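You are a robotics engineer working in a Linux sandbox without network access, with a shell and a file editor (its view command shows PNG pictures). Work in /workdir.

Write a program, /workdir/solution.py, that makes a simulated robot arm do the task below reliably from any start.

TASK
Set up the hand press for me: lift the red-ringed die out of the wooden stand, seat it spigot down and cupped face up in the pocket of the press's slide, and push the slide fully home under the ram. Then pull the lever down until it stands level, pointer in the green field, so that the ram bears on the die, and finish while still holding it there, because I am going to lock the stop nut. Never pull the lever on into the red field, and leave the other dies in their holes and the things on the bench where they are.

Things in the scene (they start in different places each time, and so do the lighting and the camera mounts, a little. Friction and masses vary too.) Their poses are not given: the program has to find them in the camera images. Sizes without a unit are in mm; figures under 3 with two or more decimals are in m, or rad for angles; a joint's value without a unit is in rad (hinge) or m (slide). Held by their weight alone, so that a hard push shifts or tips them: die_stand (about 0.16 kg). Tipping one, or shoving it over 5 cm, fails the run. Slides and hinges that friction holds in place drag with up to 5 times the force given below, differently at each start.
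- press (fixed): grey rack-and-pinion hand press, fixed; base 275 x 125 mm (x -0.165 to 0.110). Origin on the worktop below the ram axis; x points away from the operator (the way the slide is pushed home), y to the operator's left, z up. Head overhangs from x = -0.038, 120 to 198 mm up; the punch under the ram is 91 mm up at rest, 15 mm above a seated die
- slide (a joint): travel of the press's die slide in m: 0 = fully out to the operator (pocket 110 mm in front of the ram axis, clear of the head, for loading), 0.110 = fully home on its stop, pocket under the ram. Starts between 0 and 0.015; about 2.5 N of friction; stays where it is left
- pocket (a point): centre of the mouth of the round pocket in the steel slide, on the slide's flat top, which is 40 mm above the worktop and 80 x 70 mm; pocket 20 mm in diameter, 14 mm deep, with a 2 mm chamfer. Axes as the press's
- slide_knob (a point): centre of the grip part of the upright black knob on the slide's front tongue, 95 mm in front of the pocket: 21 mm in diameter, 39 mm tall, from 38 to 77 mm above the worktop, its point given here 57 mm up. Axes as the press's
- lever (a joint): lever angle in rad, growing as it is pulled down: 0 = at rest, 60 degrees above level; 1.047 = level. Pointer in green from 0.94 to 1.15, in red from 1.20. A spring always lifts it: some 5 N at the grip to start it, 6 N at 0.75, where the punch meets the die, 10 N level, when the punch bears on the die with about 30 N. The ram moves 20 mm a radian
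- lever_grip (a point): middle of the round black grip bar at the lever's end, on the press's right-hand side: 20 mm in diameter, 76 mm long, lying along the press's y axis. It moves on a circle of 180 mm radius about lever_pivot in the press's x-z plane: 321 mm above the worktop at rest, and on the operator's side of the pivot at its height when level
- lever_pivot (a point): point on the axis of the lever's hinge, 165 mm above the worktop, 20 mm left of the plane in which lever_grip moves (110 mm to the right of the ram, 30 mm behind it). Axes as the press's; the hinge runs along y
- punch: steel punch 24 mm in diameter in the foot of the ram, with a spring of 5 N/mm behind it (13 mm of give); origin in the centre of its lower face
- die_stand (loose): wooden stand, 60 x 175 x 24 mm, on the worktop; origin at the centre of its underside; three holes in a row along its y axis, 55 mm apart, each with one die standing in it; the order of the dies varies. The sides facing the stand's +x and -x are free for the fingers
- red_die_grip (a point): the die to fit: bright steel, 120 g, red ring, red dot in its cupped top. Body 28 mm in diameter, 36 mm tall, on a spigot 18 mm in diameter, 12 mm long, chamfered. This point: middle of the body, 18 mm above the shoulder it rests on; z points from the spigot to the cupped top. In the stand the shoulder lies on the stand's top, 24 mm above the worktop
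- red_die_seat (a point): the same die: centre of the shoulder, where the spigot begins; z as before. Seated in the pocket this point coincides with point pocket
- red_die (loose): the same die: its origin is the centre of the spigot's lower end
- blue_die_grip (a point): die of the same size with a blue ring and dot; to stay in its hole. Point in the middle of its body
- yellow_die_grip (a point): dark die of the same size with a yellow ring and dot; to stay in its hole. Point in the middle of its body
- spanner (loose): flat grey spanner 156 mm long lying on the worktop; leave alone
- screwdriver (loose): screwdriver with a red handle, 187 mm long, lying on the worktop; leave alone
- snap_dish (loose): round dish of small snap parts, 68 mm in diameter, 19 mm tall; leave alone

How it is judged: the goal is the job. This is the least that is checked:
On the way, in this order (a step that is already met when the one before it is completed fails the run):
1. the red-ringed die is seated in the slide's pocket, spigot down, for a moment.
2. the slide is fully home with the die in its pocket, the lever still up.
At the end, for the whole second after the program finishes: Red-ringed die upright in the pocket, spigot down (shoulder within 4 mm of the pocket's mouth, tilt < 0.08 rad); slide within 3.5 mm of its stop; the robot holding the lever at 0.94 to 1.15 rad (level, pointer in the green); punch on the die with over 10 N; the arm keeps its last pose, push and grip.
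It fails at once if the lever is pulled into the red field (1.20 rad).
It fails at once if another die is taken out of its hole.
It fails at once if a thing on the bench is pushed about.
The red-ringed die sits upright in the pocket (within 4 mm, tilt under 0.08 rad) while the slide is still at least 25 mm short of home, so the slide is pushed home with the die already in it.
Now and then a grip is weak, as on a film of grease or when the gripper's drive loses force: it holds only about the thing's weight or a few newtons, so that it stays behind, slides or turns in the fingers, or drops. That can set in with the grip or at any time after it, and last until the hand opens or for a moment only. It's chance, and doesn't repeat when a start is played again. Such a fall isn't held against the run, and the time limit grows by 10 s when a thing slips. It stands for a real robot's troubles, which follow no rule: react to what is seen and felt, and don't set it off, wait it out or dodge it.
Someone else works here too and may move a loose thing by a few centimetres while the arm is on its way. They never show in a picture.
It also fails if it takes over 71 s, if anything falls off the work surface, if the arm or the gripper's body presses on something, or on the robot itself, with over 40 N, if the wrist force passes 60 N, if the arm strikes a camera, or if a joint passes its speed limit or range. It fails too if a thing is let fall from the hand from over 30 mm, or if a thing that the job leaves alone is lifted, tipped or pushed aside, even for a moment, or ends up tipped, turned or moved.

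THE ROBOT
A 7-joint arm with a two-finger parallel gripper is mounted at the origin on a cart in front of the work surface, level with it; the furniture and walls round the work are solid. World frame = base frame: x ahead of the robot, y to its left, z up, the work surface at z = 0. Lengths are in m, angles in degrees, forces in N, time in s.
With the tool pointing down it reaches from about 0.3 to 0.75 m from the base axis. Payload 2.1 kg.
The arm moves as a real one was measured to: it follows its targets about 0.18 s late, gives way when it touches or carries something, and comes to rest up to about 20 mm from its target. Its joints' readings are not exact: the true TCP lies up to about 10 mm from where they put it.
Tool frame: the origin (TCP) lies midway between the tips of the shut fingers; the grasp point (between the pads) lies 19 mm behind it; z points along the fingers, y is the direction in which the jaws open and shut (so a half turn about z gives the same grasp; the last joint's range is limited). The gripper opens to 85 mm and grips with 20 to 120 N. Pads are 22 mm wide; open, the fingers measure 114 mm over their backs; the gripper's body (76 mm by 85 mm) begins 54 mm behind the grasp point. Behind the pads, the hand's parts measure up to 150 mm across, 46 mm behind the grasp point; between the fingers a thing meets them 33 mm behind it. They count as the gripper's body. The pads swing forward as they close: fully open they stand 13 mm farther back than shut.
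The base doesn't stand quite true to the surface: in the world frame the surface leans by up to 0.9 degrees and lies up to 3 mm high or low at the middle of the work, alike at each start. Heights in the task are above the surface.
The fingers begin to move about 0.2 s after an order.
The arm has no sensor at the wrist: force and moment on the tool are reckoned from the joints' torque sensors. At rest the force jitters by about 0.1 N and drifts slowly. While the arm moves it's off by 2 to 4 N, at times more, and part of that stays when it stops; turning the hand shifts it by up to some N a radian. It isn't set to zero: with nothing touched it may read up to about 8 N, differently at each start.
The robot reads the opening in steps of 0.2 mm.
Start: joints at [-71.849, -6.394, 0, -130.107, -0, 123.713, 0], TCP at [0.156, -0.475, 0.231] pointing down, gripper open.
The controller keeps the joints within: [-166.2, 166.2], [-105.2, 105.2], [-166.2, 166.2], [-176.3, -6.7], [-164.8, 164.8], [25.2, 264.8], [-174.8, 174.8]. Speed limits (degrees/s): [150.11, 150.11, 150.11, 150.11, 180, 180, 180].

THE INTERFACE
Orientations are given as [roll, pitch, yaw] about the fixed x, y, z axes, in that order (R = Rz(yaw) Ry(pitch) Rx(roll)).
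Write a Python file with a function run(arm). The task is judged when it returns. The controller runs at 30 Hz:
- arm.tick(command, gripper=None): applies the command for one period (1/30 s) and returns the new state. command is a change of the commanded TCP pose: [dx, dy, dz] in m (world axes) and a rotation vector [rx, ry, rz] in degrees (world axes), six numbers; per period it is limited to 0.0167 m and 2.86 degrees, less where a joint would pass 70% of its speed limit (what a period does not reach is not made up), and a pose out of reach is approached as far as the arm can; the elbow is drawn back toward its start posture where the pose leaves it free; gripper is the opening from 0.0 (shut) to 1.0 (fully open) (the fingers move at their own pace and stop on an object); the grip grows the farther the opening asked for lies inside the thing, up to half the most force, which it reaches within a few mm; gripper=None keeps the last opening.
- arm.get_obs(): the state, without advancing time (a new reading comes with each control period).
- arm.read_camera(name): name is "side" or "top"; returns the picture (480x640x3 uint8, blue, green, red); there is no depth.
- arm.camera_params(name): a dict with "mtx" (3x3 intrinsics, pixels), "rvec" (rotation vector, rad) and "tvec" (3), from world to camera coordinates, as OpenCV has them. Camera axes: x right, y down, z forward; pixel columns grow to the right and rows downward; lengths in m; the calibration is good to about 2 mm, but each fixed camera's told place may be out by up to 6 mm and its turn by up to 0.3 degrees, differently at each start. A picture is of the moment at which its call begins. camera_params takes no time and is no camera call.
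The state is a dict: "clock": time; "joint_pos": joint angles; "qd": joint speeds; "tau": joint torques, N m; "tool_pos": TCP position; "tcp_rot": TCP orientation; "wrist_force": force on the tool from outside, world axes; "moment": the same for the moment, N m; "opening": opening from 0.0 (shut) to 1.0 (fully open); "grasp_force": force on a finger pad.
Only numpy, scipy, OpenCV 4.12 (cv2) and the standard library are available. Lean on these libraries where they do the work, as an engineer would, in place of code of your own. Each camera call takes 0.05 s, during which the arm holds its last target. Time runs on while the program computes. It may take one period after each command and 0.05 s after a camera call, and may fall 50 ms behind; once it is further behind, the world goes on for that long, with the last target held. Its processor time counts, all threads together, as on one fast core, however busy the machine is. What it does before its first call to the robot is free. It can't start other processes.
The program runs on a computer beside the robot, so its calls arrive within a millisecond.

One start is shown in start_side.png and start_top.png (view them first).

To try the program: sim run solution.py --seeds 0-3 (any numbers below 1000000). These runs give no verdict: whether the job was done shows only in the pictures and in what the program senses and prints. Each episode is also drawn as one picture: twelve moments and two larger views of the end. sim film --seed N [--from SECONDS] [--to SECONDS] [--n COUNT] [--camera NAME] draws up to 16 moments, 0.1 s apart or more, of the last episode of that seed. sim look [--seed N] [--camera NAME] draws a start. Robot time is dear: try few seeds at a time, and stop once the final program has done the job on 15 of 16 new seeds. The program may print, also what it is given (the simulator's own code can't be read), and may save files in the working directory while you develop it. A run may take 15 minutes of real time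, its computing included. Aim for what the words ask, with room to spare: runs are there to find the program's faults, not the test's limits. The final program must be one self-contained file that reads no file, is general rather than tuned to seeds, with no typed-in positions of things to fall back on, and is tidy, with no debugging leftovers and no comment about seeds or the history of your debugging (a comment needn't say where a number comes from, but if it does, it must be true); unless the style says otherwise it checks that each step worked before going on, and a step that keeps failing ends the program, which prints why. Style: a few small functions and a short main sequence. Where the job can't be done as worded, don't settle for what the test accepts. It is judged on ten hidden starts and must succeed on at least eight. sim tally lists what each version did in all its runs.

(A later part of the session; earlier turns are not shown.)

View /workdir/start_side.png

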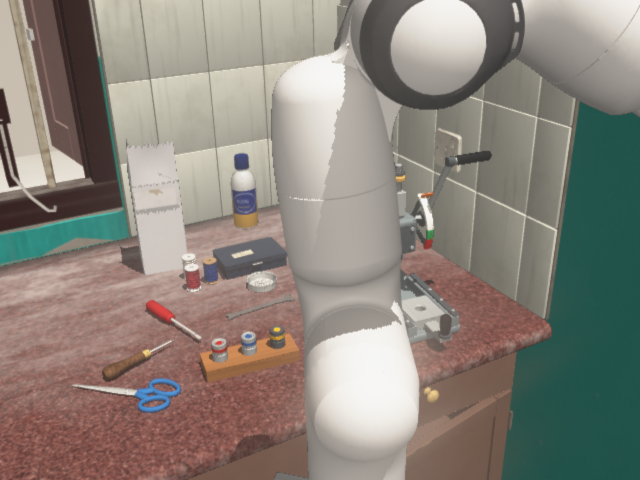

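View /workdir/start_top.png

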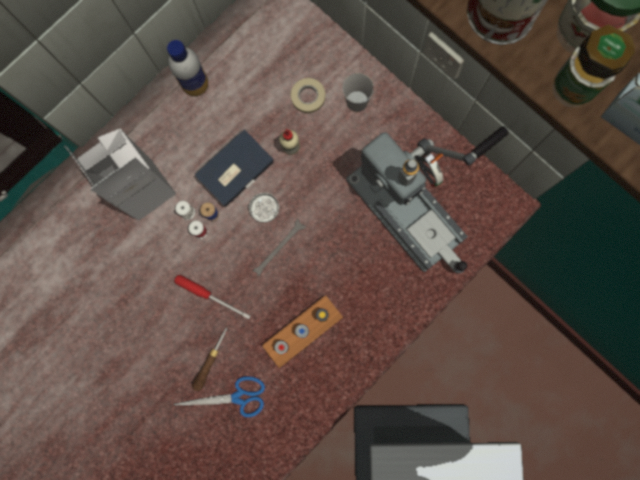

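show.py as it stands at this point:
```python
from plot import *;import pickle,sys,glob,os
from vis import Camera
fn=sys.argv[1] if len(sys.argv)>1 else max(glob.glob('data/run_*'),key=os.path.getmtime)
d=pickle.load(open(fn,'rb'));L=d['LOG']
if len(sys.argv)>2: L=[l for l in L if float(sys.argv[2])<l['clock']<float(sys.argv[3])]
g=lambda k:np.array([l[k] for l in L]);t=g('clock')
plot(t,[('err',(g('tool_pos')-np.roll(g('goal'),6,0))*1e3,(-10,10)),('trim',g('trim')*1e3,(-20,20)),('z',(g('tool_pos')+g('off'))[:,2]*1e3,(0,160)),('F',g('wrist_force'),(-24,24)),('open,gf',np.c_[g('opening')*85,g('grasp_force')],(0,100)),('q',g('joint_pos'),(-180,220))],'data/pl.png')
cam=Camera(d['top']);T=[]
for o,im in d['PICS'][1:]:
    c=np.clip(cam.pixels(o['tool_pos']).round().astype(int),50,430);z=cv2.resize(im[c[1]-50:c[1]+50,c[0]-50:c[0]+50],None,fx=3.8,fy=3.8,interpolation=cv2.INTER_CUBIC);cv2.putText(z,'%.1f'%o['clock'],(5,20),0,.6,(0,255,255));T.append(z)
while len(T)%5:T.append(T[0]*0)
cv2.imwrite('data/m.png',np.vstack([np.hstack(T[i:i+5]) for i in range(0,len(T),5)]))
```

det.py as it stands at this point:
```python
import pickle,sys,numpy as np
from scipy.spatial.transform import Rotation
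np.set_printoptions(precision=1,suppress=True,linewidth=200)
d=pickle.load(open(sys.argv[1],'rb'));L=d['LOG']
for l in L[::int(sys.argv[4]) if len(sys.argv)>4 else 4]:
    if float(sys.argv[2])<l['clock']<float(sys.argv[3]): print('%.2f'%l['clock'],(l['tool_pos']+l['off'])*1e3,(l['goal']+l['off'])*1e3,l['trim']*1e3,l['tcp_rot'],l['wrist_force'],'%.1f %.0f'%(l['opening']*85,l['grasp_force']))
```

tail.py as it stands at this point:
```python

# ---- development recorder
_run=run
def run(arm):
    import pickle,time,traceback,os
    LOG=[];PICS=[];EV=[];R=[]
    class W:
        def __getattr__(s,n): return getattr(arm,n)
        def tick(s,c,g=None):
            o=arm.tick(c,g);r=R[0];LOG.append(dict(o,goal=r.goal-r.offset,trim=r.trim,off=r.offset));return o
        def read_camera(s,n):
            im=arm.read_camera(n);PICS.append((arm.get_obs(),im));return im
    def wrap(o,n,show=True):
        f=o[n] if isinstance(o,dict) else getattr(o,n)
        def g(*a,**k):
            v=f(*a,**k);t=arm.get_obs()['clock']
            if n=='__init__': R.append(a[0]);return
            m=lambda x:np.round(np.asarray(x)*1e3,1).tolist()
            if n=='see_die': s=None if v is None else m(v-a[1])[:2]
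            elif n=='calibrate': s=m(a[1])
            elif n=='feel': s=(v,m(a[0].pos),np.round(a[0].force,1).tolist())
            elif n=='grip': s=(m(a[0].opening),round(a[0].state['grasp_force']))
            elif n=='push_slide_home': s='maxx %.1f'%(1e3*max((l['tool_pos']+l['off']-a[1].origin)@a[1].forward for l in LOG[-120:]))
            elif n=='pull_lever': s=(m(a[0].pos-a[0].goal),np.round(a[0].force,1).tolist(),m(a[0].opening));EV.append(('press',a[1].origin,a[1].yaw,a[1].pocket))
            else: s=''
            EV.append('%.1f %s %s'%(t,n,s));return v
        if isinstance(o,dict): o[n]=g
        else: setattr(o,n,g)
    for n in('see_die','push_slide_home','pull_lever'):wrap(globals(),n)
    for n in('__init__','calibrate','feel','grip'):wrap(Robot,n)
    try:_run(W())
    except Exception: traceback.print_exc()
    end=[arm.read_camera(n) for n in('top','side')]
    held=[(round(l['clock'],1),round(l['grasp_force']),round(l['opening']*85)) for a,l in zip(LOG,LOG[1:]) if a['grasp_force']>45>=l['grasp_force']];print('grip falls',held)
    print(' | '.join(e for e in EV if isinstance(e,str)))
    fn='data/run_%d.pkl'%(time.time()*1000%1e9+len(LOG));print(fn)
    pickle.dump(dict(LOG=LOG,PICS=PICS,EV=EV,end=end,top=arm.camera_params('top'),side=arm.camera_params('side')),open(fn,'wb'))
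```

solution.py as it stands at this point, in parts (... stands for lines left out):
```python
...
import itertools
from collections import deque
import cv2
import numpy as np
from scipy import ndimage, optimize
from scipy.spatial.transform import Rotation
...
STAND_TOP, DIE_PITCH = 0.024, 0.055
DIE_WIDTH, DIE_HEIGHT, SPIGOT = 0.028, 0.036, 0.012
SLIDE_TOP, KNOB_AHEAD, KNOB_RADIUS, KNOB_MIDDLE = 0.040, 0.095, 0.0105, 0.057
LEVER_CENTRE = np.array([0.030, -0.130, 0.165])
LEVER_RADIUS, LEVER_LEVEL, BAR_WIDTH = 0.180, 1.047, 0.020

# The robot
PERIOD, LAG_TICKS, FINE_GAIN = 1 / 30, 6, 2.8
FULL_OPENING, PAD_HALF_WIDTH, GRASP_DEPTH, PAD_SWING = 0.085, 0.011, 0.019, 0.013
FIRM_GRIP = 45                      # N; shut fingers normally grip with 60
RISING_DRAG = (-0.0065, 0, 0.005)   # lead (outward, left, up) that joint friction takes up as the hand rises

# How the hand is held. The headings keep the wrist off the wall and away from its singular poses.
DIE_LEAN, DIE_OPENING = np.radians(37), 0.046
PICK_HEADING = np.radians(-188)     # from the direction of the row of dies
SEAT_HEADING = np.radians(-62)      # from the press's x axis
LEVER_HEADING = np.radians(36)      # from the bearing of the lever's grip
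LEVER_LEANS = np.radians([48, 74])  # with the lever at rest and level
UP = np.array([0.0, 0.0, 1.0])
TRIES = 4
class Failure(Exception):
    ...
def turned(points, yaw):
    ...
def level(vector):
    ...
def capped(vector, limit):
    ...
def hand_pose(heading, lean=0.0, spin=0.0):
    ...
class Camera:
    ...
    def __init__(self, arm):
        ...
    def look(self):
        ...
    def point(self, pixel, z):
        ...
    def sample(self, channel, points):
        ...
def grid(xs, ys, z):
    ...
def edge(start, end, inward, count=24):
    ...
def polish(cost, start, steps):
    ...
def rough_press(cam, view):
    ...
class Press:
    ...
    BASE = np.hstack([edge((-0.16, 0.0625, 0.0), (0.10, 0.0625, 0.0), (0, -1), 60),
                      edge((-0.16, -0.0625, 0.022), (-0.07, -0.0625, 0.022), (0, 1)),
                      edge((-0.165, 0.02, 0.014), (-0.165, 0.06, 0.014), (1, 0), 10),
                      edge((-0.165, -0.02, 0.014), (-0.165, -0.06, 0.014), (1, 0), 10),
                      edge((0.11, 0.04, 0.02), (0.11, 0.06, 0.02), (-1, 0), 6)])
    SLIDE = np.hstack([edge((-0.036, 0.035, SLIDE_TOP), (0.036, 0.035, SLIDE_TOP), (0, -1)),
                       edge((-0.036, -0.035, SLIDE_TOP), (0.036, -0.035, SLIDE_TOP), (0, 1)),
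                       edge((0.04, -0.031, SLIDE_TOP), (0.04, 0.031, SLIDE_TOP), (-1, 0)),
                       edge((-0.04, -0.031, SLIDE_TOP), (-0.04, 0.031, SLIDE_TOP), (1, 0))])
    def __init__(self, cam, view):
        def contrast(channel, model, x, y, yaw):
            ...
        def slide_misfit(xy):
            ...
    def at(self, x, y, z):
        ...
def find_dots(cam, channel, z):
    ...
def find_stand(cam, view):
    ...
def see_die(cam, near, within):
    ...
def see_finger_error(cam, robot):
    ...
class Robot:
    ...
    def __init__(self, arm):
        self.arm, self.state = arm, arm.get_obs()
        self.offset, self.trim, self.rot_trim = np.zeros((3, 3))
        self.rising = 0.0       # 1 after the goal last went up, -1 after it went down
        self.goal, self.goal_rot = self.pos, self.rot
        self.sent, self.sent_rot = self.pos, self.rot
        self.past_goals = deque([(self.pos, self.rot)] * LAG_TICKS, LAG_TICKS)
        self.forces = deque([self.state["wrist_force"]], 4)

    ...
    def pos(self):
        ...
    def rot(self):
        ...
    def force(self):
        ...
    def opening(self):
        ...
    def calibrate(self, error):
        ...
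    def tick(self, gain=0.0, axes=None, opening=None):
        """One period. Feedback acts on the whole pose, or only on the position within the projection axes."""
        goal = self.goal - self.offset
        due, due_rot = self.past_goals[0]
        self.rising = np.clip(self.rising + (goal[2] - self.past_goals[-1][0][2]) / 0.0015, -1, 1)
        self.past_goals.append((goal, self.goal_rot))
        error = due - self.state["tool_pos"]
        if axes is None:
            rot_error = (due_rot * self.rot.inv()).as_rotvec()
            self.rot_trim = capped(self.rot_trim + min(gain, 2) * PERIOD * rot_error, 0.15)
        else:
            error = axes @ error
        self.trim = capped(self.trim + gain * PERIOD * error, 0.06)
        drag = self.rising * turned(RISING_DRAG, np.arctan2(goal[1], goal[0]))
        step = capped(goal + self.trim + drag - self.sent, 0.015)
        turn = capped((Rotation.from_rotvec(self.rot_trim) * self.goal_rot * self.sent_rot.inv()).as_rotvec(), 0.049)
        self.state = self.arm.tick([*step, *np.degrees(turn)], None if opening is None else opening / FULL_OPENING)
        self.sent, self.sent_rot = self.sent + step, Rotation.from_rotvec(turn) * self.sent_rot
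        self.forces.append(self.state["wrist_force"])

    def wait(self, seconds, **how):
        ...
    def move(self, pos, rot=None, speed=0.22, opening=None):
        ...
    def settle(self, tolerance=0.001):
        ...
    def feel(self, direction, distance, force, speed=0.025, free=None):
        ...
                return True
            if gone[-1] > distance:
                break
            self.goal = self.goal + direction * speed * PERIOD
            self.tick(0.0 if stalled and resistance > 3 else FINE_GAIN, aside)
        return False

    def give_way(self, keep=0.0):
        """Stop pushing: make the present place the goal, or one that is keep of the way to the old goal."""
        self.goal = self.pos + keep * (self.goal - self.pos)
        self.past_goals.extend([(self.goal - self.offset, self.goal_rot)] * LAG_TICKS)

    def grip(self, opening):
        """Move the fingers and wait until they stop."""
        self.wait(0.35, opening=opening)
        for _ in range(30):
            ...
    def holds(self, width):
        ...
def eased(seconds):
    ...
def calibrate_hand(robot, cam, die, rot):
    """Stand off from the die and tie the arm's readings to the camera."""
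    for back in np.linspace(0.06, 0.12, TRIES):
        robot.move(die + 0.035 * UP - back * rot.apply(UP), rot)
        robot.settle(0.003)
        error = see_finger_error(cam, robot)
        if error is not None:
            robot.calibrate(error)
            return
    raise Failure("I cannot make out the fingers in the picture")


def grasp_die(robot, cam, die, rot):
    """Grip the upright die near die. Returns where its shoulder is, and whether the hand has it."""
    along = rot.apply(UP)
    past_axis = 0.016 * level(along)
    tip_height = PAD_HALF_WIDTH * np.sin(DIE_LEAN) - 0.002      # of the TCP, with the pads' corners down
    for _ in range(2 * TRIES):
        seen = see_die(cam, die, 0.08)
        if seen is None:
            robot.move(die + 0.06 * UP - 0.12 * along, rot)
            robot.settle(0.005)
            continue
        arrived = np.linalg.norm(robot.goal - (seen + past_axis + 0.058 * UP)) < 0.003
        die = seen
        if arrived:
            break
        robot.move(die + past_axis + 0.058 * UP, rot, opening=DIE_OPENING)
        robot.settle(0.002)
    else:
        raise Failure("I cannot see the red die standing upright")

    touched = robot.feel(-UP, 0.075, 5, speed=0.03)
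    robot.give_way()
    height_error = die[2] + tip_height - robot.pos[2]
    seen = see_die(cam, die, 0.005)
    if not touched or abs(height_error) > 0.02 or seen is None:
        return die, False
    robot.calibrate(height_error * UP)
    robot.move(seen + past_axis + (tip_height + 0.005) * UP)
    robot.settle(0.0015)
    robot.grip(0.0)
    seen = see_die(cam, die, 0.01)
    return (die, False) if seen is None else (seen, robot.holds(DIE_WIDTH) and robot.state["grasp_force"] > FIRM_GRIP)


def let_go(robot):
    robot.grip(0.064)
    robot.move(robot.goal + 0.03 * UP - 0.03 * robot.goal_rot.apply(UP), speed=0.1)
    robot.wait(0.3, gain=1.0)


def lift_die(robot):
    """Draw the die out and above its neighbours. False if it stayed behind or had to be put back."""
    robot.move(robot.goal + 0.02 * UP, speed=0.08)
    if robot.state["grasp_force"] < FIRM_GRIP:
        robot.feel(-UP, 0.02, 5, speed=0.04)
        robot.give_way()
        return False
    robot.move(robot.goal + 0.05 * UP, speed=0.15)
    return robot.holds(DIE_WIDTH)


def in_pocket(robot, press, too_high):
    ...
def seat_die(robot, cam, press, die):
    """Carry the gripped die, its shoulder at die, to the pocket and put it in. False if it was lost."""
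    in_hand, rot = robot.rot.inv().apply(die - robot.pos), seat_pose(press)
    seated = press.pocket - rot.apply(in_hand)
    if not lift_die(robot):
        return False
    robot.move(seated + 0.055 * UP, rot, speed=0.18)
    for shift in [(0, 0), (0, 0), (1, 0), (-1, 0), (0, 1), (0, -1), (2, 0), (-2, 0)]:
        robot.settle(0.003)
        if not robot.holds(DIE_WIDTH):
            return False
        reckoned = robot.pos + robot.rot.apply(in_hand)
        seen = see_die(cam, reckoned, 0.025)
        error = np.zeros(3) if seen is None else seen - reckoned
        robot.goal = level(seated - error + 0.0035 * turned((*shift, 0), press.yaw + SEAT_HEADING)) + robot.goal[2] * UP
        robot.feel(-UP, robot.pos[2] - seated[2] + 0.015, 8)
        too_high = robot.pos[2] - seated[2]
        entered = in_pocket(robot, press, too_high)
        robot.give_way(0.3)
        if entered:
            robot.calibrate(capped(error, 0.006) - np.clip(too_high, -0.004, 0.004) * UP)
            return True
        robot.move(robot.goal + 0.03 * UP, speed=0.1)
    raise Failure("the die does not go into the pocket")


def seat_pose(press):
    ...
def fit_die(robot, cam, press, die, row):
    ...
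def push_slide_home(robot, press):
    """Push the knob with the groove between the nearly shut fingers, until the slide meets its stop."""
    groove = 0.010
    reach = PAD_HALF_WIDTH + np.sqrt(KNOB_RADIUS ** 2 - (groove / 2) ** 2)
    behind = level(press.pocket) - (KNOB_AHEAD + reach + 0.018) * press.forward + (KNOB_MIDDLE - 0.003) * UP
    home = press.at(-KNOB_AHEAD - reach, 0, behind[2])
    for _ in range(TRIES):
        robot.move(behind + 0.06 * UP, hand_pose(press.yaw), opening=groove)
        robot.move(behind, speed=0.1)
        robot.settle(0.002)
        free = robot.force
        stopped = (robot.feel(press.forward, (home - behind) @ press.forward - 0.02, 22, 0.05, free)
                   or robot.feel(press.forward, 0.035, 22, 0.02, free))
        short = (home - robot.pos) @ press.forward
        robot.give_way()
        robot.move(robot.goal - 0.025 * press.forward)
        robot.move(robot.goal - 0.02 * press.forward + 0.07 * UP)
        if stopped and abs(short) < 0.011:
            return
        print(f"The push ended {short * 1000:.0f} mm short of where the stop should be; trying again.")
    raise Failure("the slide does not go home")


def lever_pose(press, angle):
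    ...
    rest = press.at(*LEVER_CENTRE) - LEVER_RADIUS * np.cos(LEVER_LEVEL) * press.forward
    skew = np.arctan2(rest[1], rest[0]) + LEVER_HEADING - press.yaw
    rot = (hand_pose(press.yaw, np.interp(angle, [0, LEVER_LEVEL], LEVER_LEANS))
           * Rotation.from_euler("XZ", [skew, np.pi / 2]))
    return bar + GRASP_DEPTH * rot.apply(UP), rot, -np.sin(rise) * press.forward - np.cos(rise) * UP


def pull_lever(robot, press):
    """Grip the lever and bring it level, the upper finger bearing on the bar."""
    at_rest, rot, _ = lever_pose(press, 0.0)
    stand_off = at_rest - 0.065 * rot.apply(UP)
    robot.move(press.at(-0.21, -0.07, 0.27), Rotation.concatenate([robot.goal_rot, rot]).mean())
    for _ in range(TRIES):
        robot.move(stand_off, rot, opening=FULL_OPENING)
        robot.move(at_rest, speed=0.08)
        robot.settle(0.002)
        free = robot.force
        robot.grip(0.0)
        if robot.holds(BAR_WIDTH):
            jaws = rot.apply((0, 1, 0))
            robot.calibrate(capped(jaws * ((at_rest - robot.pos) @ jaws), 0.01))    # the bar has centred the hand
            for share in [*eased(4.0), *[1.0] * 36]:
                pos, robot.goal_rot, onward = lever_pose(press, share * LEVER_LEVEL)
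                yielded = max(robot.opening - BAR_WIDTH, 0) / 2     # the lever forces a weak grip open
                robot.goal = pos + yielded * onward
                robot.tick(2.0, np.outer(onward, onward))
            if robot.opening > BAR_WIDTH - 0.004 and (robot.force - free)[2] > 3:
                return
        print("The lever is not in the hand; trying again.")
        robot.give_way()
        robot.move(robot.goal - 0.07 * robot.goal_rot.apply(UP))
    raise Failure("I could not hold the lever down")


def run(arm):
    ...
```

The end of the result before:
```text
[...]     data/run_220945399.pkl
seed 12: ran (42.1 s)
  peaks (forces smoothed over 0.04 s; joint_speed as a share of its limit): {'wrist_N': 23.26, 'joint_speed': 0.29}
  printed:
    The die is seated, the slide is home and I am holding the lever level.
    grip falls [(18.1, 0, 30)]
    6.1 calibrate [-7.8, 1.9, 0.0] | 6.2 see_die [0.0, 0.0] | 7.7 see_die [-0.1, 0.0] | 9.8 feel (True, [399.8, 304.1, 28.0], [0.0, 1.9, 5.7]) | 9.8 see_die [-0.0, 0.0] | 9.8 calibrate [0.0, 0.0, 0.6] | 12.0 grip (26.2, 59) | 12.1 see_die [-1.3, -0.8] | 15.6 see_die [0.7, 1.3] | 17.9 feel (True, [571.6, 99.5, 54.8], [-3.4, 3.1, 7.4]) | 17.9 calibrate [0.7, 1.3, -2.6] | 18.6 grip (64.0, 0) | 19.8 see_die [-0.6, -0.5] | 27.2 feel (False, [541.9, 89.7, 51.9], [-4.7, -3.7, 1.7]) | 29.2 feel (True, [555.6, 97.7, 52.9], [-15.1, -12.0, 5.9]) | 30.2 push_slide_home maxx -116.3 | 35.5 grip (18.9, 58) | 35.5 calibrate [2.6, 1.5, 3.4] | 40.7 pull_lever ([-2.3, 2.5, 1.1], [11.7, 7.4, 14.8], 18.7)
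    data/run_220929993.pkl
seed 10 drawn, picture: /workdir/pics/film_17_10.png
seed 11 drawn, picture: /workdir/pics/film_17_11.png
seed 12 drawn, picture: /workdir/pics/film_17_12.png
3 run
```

```bash
cd /workdir; python3 show.py data/run_220930483.pkl 5 45; python3 det.py data/run_220930483.pkl 18 20.2 3; python3 det.py data/run_220930483.pkl 35 42 8
```

View /workdir/data/pl.png

View /workdir/pics/film_17_10.png

```text
18.08 [614.   42.2  53.2] [616.   42.2  51. ] [-1.9  1.1 -0.2] [-178.9   37.4  150.5] [1.8 3.6 5.9] 26.4 60
18.18 [614.5  42.3  53.2] [616.   42.2  48.5] [-1.9  1.1 -0.2] [-179.    37.5  150.5] [1.2 2.9 7.9] 26.4 60
18.28 [615.1  42.3  53.1] [616.   42.2  46. ] [-1.9  1.1 -0.2] [-179.1   37.6  150.5] [-2.2  3.5 12.8] 26.4 60
18.38 [616.1  45.2  49.3] [616.1  45.   47.2] [-1.9  1.1 -0.2] [-179.3   37.6  150.5] [-2.5  3.  15.1] 26.4 61
18.48 [616.3  45.3  49.3] [616.1  45.   47.2] [-1.9  1.1 -0.2] [-179.4   37.6  150.4] [-2.4  3.1 13.6] 26.4 60
18.58 [615.2  45.5  46.6] [616.1  45.   47.2] [-1.9  1.1 -0.2] [-179.4   37.3  150.4] [2.7 3.3 3.2] 39.6 0
18.68 [614.1  43.1  43.9] [616.1  45.   47.2] [-1.9  1.1 -0.2] [-179.    37.2  150.3] [3.4 1.9 3.8] 54.3 0
18.78 [613.4  43.   42.3] [616.1  45.   47.2] [-1.9  1.1 -0.2] [-179.1   37.   150.2] [3.5 2.6 3.9] 64.0 0
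18.88 [613.5  43.6  41.8] [616.1  45.   47.2] [-1.9  1.1 -0.2] [-179.2   36.9  150.2] [1.4 2.3 5.4] 64.0 1
18.98 [613.5  43.6  41.5] [615.8  45.2  48.1] [-1.7  1.2  0.2] [-179.2   36.9  150.1] [-1.3  1.9  8.9] 64.0 3
19.08 [613.6  43.7  41.7] [614.6  45.9  52.4] [-1.4  1.3  0.7] [-179.3   36.8  150.1] [1.4 1.9 5.2] 64.0 1
19.18 [613.4  45.8  43. ] [612.6  47.2  59.4] [-1.2  1.4  1.3] [-179.6   36.8  150. ] [3.2 2.8 2.3] 64.0 0
19.28 [612.6  49.   47.3] [610.2  48.7  68. ] [-1.   1.3  1.9] [-179.9   37.   150. ] [4.  3.3 1.7] 64.0 0
19.38 [611.9  51.8  54.9] [607.6  50.3  77.3] [-0.9  1.   2.7] [179.6  37.3 149.4] [ 3.8  1.8 -0. ] 64.0 0
19.48 [610.7  54.1  64.8] [605.   51.9  86.2] [-1.   0.5  3.4] [179.2  37.5 148.7] [4.1 2.  0.7] 64.0 0
19.58 [609.1  55.8  75.7] [602.9  53.3  93.8] [-1.1  0.   3.9] [179.1  37.6 148.3] [3.4 3.5 0.2] 64.0 0
19.68 [607.   56.9  86.4] [601.4  54.2  99.1] [-1.4 -0.4  4.3] [179.   37.6 148.1] [4.4 3.6 1.2] 64.0 0
19.78 [604.5  57.4  95.4] [600.8  54.6 101.1] [-1.7 -0.9  4.5] [179.   37.7 148. ] [3.  4.6 1.6] 64.0 0
19.88 [602.1  57.5 101.6] [600.8  54.6 101.1] [-1.9 -1.2  4.5] [179.1  37.6 148. ] [4.2 3.4 0.8] 64.0 0
19.98 [600.   57.1 104.3] [600.8  54.6 101.1] [-1.9 -1.5  4.3] [179.1  37.6 148. ] [4.2 3.5 1.7] 64.0 0
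20.08 [598.6  56.4 104.2] [600.8  54.6 101.1] [-1.8 -1.7  4. ] [179.3  37.5 148. ] [4.6 3.9 1.9] 64.0 0
35.10 [724.6 -36.  310.4] [721.5 -36.  308.2] [-12.7   0.8  12.4] [-131.7    1.6  -58.2] [2.7 2.6 0.6] 85.1 0
35.37 [721.3 -35.8 308.3] [721.5 -36.  308.2] [-13.    0.8  12.2] [-131.8    1.7  -58.1] [1.9 3.7 2.4] 81.6 0
35.63 [720.9 -35.5 308.5] [721.5 -36.  308.2] [-13.    0.8  12.2] [-131.8    1.8  -58.1] [2.4 2.9 2.7] 43.7 0
35.90 [718.9 -36.5 306.8] [721.5 -36.  308.2] [-13.    0.8  12.2] [-131.9    1.3  -57.7] [5.7 2.8 1.8] 18.9 58
36.17 [720.5 -35.6 308.6] [720.5 -36.5 307.5] [-12.3   1.2  12.7] [-131.8    1.1  -57.7] [2.9 3.4 1.9] 18.9 58
36.43 [720.5 -35.6 308.6] [716.4 -38.9 304.7] [-12.5   1.   12.5] [-131.4    1.1  -57.6] [3.4 2.2 3.8] 18.9 58
36.70 [717.3 -37.5 306.4] [709.7 -42.7 299.7] [-14.1   0.1  11.3] [-130.1    1.1  -57.5] [4.8 4.5 4.1] 18.9 58
36.97 [711.1 -41.1 301.7] [701.2 -47.6 292.5] [-16.3  -1.1   9.4] [-128.2    1.   -57.5] [6.1 6.  4.3] 18.9 58
37.23 [703.6 -45.6 295.3] [691.7 -53.1 282.8] [-19.1  -2.7   6.5] [-126.     0.6  -57.8] [7.9 7.7 5.2] 18.9 58
37.50 [695.3 -50.1 287.1] [682.  -58.7 271. ] [-22.4  -4.6   2.3] [-123.1    0.6  -57.6] [8.5 7.  7.1] 18.9 58
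37.77 [684.7 -56.  275.2] [672.8 -64.  257.1] [-25.9  -6.6  -3. ] [-120.2    0.3  -57.2] [10.3  8.4  7.8] 18.7 59
38.03 [672.4 -62.8 258.2] [664.6 -68.7 241.9] [-28.2  -8.   -7.5] [-117.6   -0.   -57.1] [13.8  7.5  4.9] 18.7 59
38.30 [663.8 -67.2 243. ] [658.  -72.5 225.8] [-29.7  -8.8 -11.2] [-114.5   -0.1  -56.8] [13.5  7.9  6.1] 18.7 59
38.57 [656.9 -70.6 227.5] [653.1 -75.3 209.8] [-30.9  -9.5 -15.2] [-111.6   -0.2  -56.6] [14.7  8.1  7.5] 18.7 59
38.83 [651.4 -73.3 211.4] [649.9 -77.2 194.7] [-31.8 -10.1 -19.2] [-108.8   -0.4  -56.4] [13.5  9.9  9.9] 18.7 59
39.10 [648.1 -74.7 197.8] [648.  -78.2 181.4] [-32.4 -10.4 -23.2] [-106.1   -0.5  -56.2] [11.7  9.3 13. ] 18.7 59
39.37 [645.8 -75.5 185.5] [647.2 -78.7 170.7] [-32.7 -10.6 -27.8] [-103.9   -0.6  -56. ] [14.1 10.5 13.5] 18.7 59
39.63 [644.5 -76.  174.7] [647.1 -78.8 163.3] [-32.9 -10.7 -32. ] [-102.2   -0.7  -56.2] [14.6  8.3 15. ] 18.7 59
39.90 [644.1 -76.1 167.7] [647.1 -78.8 159.9] [-32.9 -10.7 -35.6] [-101.    -0.8  -56.2] [13.7  8.4 15.6] 18.7 59
40.17 [643.9 -76.1 163.8] [647.1 -78.8 159.8] [-32.9 -10.7 -38.4] [-100.5   -0.8  -56.2] [14.7  8.3 16.9] 18.7 59
40.43 [643.9 -76.1 162.7] [647.1 -78.8 159.8] [-32.9 -10.7 -40.2] [-100.3   -0.8  -56.2] [14.2  8.1 15.5] 18.7 59
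40.70 [643.9 -76.1 162. ] [647.1 -78.8 159.8] [-32.9 -10.7 -41.6] [-100.    -0.8  -56.3] [12.6  8.1 18.1] 18.7 59
40.97 [643.9 -76.1 161.3] [647.1 -78.8 159.8] [-32.9 -10.7 -42.6] [-99.8  -0.9 -56.3] [12.6  8.5 16.9] 18.7 59
```

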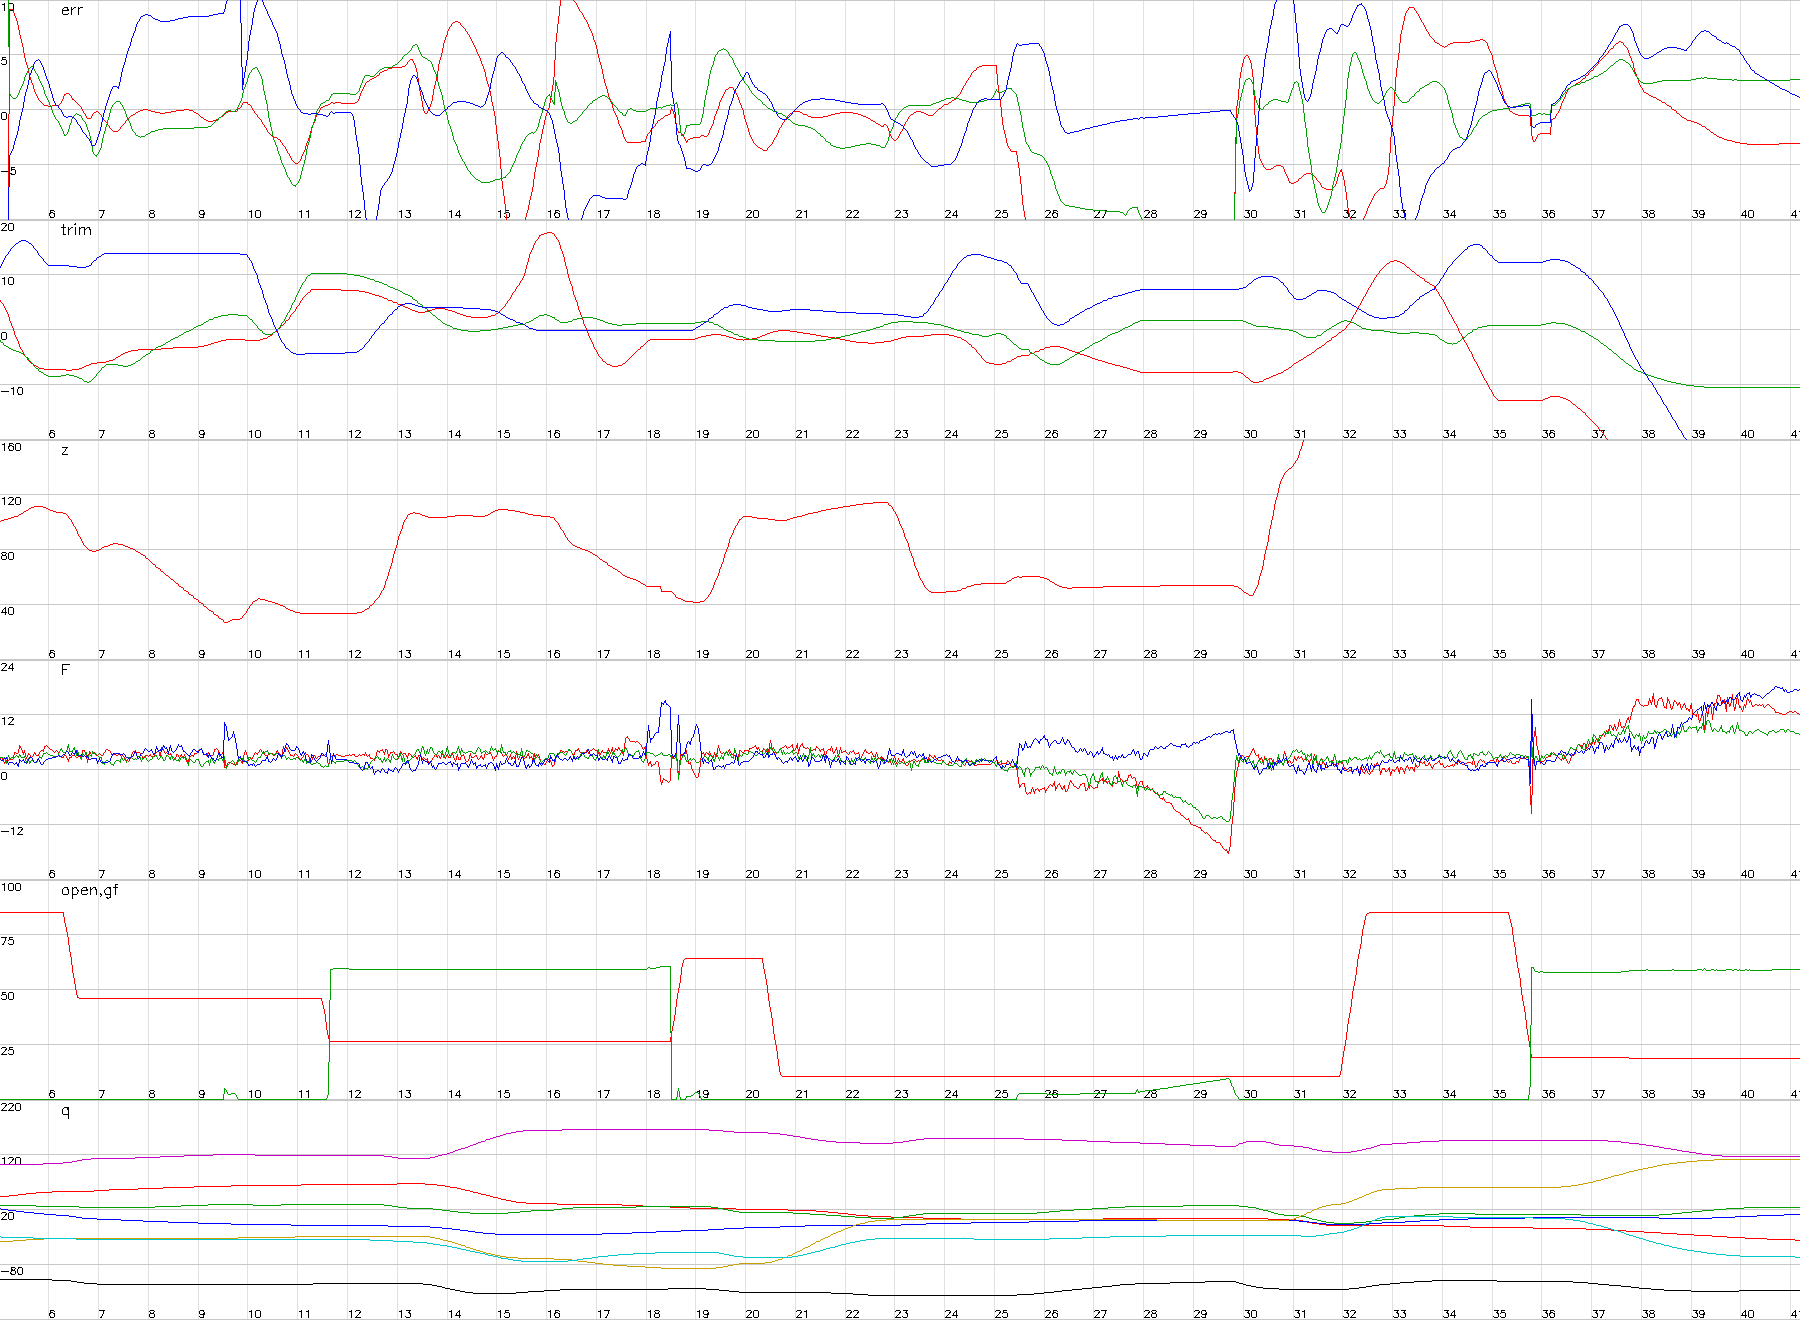

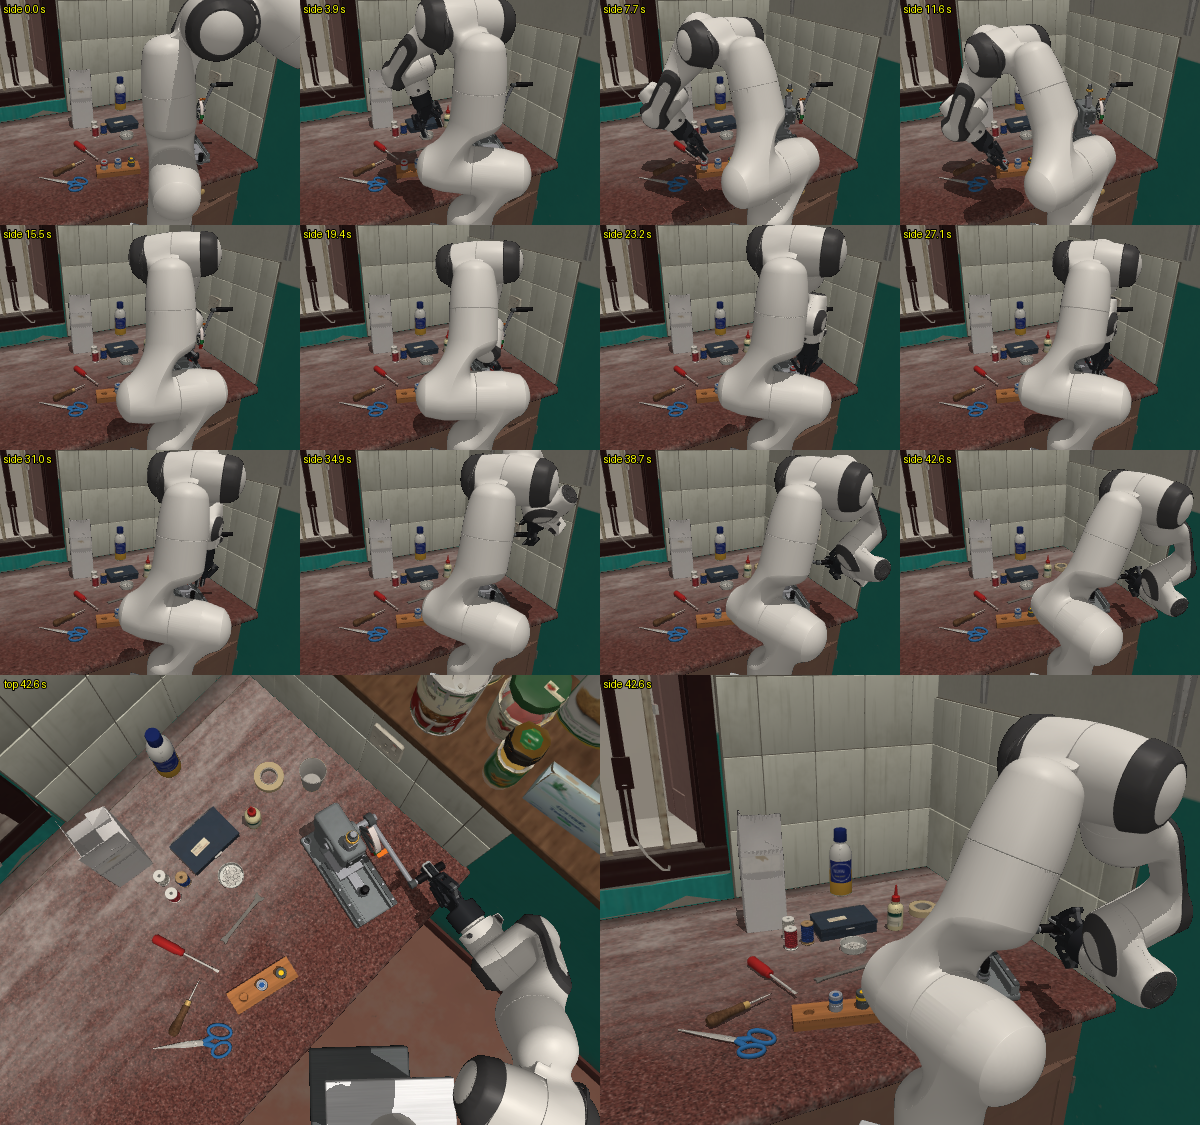

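```bash
cd /workdir; python3 - <<'E'
s=open('solution.py').read()
def rep(a,b):
    global s
    assert a in s,a
    s=s.replace(a,b)
rep('''        self.rising = np.clip(self.rising + (goal[2] - self.past_goals[-1][0][2]) / 0.0015, -1, 1)
''','')
rep('''        drag = self.rising * turned(RISING_DRAG, np.arctan2(goal[1], goal[0]))
        step = capped(goal + self.trim + drag - self.sent, 0.015)
''','''        step = capped(goal + self.trim - self.sent, 0.015)
''')
rep('''        self.rising = 0.0       # 1 after the goal last went up, -1 after it went down
''','')
rep("RISING_DRAG = (-0.0065, 0, 0.005)   # lead (outward, left, up) that joint friction takes up as the hand rises\n",
"""# Measured trims (outward, left, up) that sag and joint friction call for with the leaning hand near the worktop
RISING, STILL, SINKING = (-0.005, 0, 0.012), (0.002, 0, 0.007), (0.009, 0.001, 0.002)
""")
rep("FIRM_GRIP = 45                      # N","FIRM_GRIP = 45      # N")
rep('''    def tick(''','''    def preset(self, trim):
        """Start from a known trim, so that the hand doesn't swerve when its joints change direction."""
        self.trim = turned(trim, np.arctan2(self.pos[1], self.pos[0]))

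    def tick(''')
rep('''    touched = robot.feel''','''    robot.preset(SINKING)
    touched = robot.feel''')
rep('''    robot.move(seen + past_axis + (tip''','''    robot.preset(RISING)
    robot.move(seen + past_axis + (tip''')
rep("    robot.settle(0.0015)\n","    robot.settle(0.002)\n")
rep('''    robot.grip(0.064)
''','''    robot.give_way()
    robot.preset(STILL)
    robot.grip(0.064)
    robot.preset(RISING)
''')
rep('''    robot.move(robot.goal + 0.02 * UP, speed=0.08)
    if robot.state["grasp_force"] < FIRM_GRIP:
        robot.feel(-UP, 0.02, 5, speed=0.04)
        robot.give_way()
''','''    robot.preset(RISING)
    robot.move(robot.goal + 0.02 * UP, speed=0.08)
    if robot.state["grasp_force"] < FIRM_GRIP:
        robot.preset(SINKING)
        robot.feel(-UP, 0.02, 5)
''')
rep('''        robot.settle(0.003)
        if not robot.holds(DIE_WIDTH):''','''        robot.wait(0.4, gain=1.0)
        if not robot.holds(DIE_WIDTH):''')
rep('''        robot.feel(-UP, robot.pos[2] - seated''','''        robot.preset(SINKING)
        robot.feel(-UP, robot.pos[2] - seated''')
rep('''        entered = in_pocket(robot, press, too_high)
        robot.give_way(0.3)
        if entered:
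''','''        if in_pocket(robot, press, too_high):
''')
rep('''        robot.move(robot.goal + 0.03 * UP, speed=0.1)
''','''        robot.give_way()
        robot.preset(RISING)
        robot.move(robot.goal + 0.03 * UP, speed=0.1)
''')
rep('''    def give_way(self, keep=0.0):
        """Stop pushing: make the present place the goal, or one that is keep of the way to the old goal."""
        self.goal = self.pos + keep * (self.goal - self.pos)
''','''    def give_way(self):
        """Stop pushing: make the present place the goal."""
        self.goal = self.pos
''')
i=s.index('def pull_lever');j=s.index('def run(')
s=s[:i]+'''def swing_lever(robot, press):
    """Bring the gripped lever level, leading the soft arm by as much as the spring calls for."""
    lead = 0.0
    for share in [*eased(3.6), *[1.0] * 45]:
        pos, robot.goal_rot, onward = lever_pose(press, share * LEVER_LEVEL)
        pos = pos + onward * max(robot.opening - BAR_WIDTH, 0) / 2      # the lever forces a weak grip open
        lead = min(lead + 2.0 * PERIOD * (pos - robot.pos) @ onward, 0.07)
        robot.goal = pos + lead * onward
        robot.tick()
    return abs((pos - robot.pos) @ onward) < 0.008


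def pull_lever(robot, press):
    """Grip the lever, one finger over the bar and one under it, and hold it level."""
    at_rest, rot, _ = lever_pose(press, 0.0)
    jaws = rot.apply((0, 1, 0))
    robot.move(press.at(-0.21, -0.07, 0.27), Rotation.concatenate([robot.goal_rot, rot]).mean())
    for _ in range(TRIES):
        robot.move(at_rest - 0.065 * rot.apply(UP), rot, opening=FULL_OPENING)
        robot.move(at_rest, speed=0.08)
        robot.settle(0.002)
        free, before, trim = robot.force, robot.pos, robot.trim
        robot.grip(0.0)
        if robot.holds(BAR_WIDTH):
            robot.calibrate(capped(jaws * ((at_rest - robot.pos) @ jaws), 0.01))    # the bar has centred the hand
            arrived = swing_lever(robot, press)
            if arrived and robot.opening > BAR_WIDTH - 0.004 and (robot.force - free)[2] > 3:
                return
        print("The lever is not level in the hand; trying again.")
        robot.give_way()
        robot.grip(FULL_OPENING)
        robot.move(robot.goal - 0.07 * robot.goal_rot.apply(UP))
    raise Failure("I could not hold the lever down")


'''.replace("free, before, trim = robot.force, robot.pos, robot.trim","free = robot.force")+s[j:]
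rep("(0.002, 0, 0.007)","(0.002, 0, 0.007)")
open('solution.py','w').write(s)
t=open('tail.py').read()
t=t.replace("m(a[0].pos-a[0].goal)","m(a[0].pos-lever_pose(a[1],LEVER_LEVEL)[0]),m(a[0].pos-a[0].goal)")
open('tail.py','w').write(t)
E
cat solution.py tail.py > dbg.py; sim run dbg.py --seeds 13-15; python3 show.py
```

View /workdir/data/pl.png

```text
seed 13: ran (41.14 s, 0.07 s of it while the program computed)
  peaks (forces smoothed over 0.04 s; joint_speed as a share of its limit): {'wrist_N': 24.37, 'joint_speed': 0.27}
  printed:
    The die is seated, the slide is home and I am holding the lever level.
    grip falls [(17.6, 0, 30)]
    5.2 calibrate [-3.6, 0.6, 0.0] | 5.3 see_die [0.0, 0.0] | 7.1 see_die [0.0, 0.0] | 9.4 feel (True, [484.0, 257.7, 29.2], [-0.3, 4.4, 6.2]) | 9.5 see_die [0.1, 0.3] | 9.5 calibrate [-0.0, -0.0, -0.5] | 11.6 grip (26.4, 59) | 11.7 see_die [-3.4, -2.5] | 14.8 see_die [1.9, 0.5] | 17.4 feel (True, [611.2, 87.0, 51.6], [-3.1, 6.5, 7.9]) | 17.4 calibrate [1.9, 0.5, -1.8] | 18.0 grip (64.0, 0) | 19.2 see_die [-0.1, 0.3] | 25.9 feel (False, [584.2, 78.5, 55.2], [-3.1, -0.4, 5.0]) | 28.3 feel (True, [597.6, 86.2, 54.0], [-18.5, -9.7, 11.7]) | 29.3 push_slide_home maxx -116.6 | 34.6 grip (18.9, 58) | 34.6 calibrate [1.4, 0.9, 1.9] | 39.7 pull_lever ([0.5, 1.6, -5.1], [0.5, 1.6, 27.4], [-14.0, 1.1, 9.9], 18.7)
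    data/run_221130205.pkl
seed 14: ran (41.57 s)
  peaks (forces smoothed over 0.04 s; joint_speed as a share of its limit): {'wrist_N': 25.13, 'joint_speed': 0.34}
  printed:
    The die is seated, the slide is home and I am holding the lever level.
    grip falls [(18.3, 0, 30)]
    6.1 calibrate [-11.0, 3.2, 0.0] | 6.1 see_die [-0.3, 0.1] | 7.2 see_die [0.1, 0.1] | 9.4 feel (True, [383.5, 356.4, 27.9], [-0.4, 1.0, 5.6]) | 9.4 see_die [0.2, -0.2] | 9.4 calibrate [0.0, 0.0, 0.8] | 11.6 grip (26.4, 59) | 11.7 see_die [-3.3, -1.9] | 15.8 see_die [5.6, 2.8] | 18.1 feel (True, [621.8, 39.3, 52.7], [-4.5, 0.4, 8.0]) | 18.1 calibrate [5.4, 2.7, -3.0] | 18.7 grip (64.0, 0) | 19.9 see_die [-0.1, 0.8] | 26.1 feel (False, [591.3, 19.2, 54.5], [-2.0, -3.9, 4.0]) | 28.7 feel (True, [605.3, 33.1, 55.5], [-14.9, -14.7, 10.3]) | 29.7 push_slide_home maxx -116.3 | 35.1 grip (18.9, 58) | 35.1 calibrate [0.7, 0.6, 1.0] | 40.2 pull_lever ([-0.0, 0.4, -4.3], [-0.0, 0.4, 30.0], [-9.2, -0.0, 12.2], 18.7)
    data/run_221126356.pkl
seed 15: ran (47.86 s, 0.07 s of it while the program computed)
  peaks (forces smoothed over 0.04 s; joint_speed as a share of its limit): {'wrist_N': 26.52, 'joint_speed': 0.28}
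  printed:
    The die is not in the pocket yet; trying again.
    The die is seated, the slide is home and I am holding the lever level.
    grip falls [(11.4, 34, 27), (25.9, 0, 30)]
    5.8 calibrate [-9.3, 2.5, 0.0] | 5.9 see_die [0.0, 0.0] | 6.9 see_die [0.0, -0.0] | 9.1 feel (True, [418.9, 257.2, 28.3], [-2.7, -3.5, 8.2]) | 9.1 see_die [0.2, 0.1] | 9.1 calibrate [0.0, 0.0, 0.3] | 11.3 grip (26.4, 59) | 11.3 see_die [-3.6, -1.7] | 12.5 feel (True, [422.5, 258.2, 44.7], [-1.2, -1.1, 5.0]) | 13.1 grip (64.0, 0) | 14.3 see_die None | 14.4 see_die [1.5, 1.6] | 15.8 see_die [0.0, 0.0] | 17.9 feel (True, [418.2, 258.1, 28.6], [-3.7, -2.7, 7.9]) | 17.9 see_die [0.4, 0.1] | 17.9 calibrate [0.0, 0.0, 0.0] | 20.1 grip (26.4, 59) | 20.1 see_die [-2.4, -1.3] | 23.4 see_die [1.7, 0.5] | 25.7 feel (True, [598.7, 94.7, 54.0], [-8.7, -3.6, 8.9]) | 25.7 calibrate [1.7, 0.5, -3.3] | 26.3 grip (64.0, 0) | 27.6 see_die [-0.7, -0.2] | 34.0 feel (False, [561.5, 83.9, 55.6], [-10.8, -7.6, 7.5]) | 36.0 feel (True, [577.9, 92.3, 56.4], [-22.7, -12.2, 14.7]) | 37.0 push_slide_home maxx -116.9 | 41.4 grip (19.1, 57) | 41.4 calibrate [2.7, 1.4, 3.4] | 46.5 pull_lever ([2.8, 2.0, -5.4], [2.8, 2.0, 25.1], [-16.0, 0.4, 13.7], 18.7)
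    data/run_221175499.pkl
seed 13 drawn, picture: /workdir/pics/film_20_13.png
seed 14 drawn, picture: /workdir/pics/film_20_14.png
seed 15 drawn, picture: /workdir/pics/film_20_15.png
3 run
```

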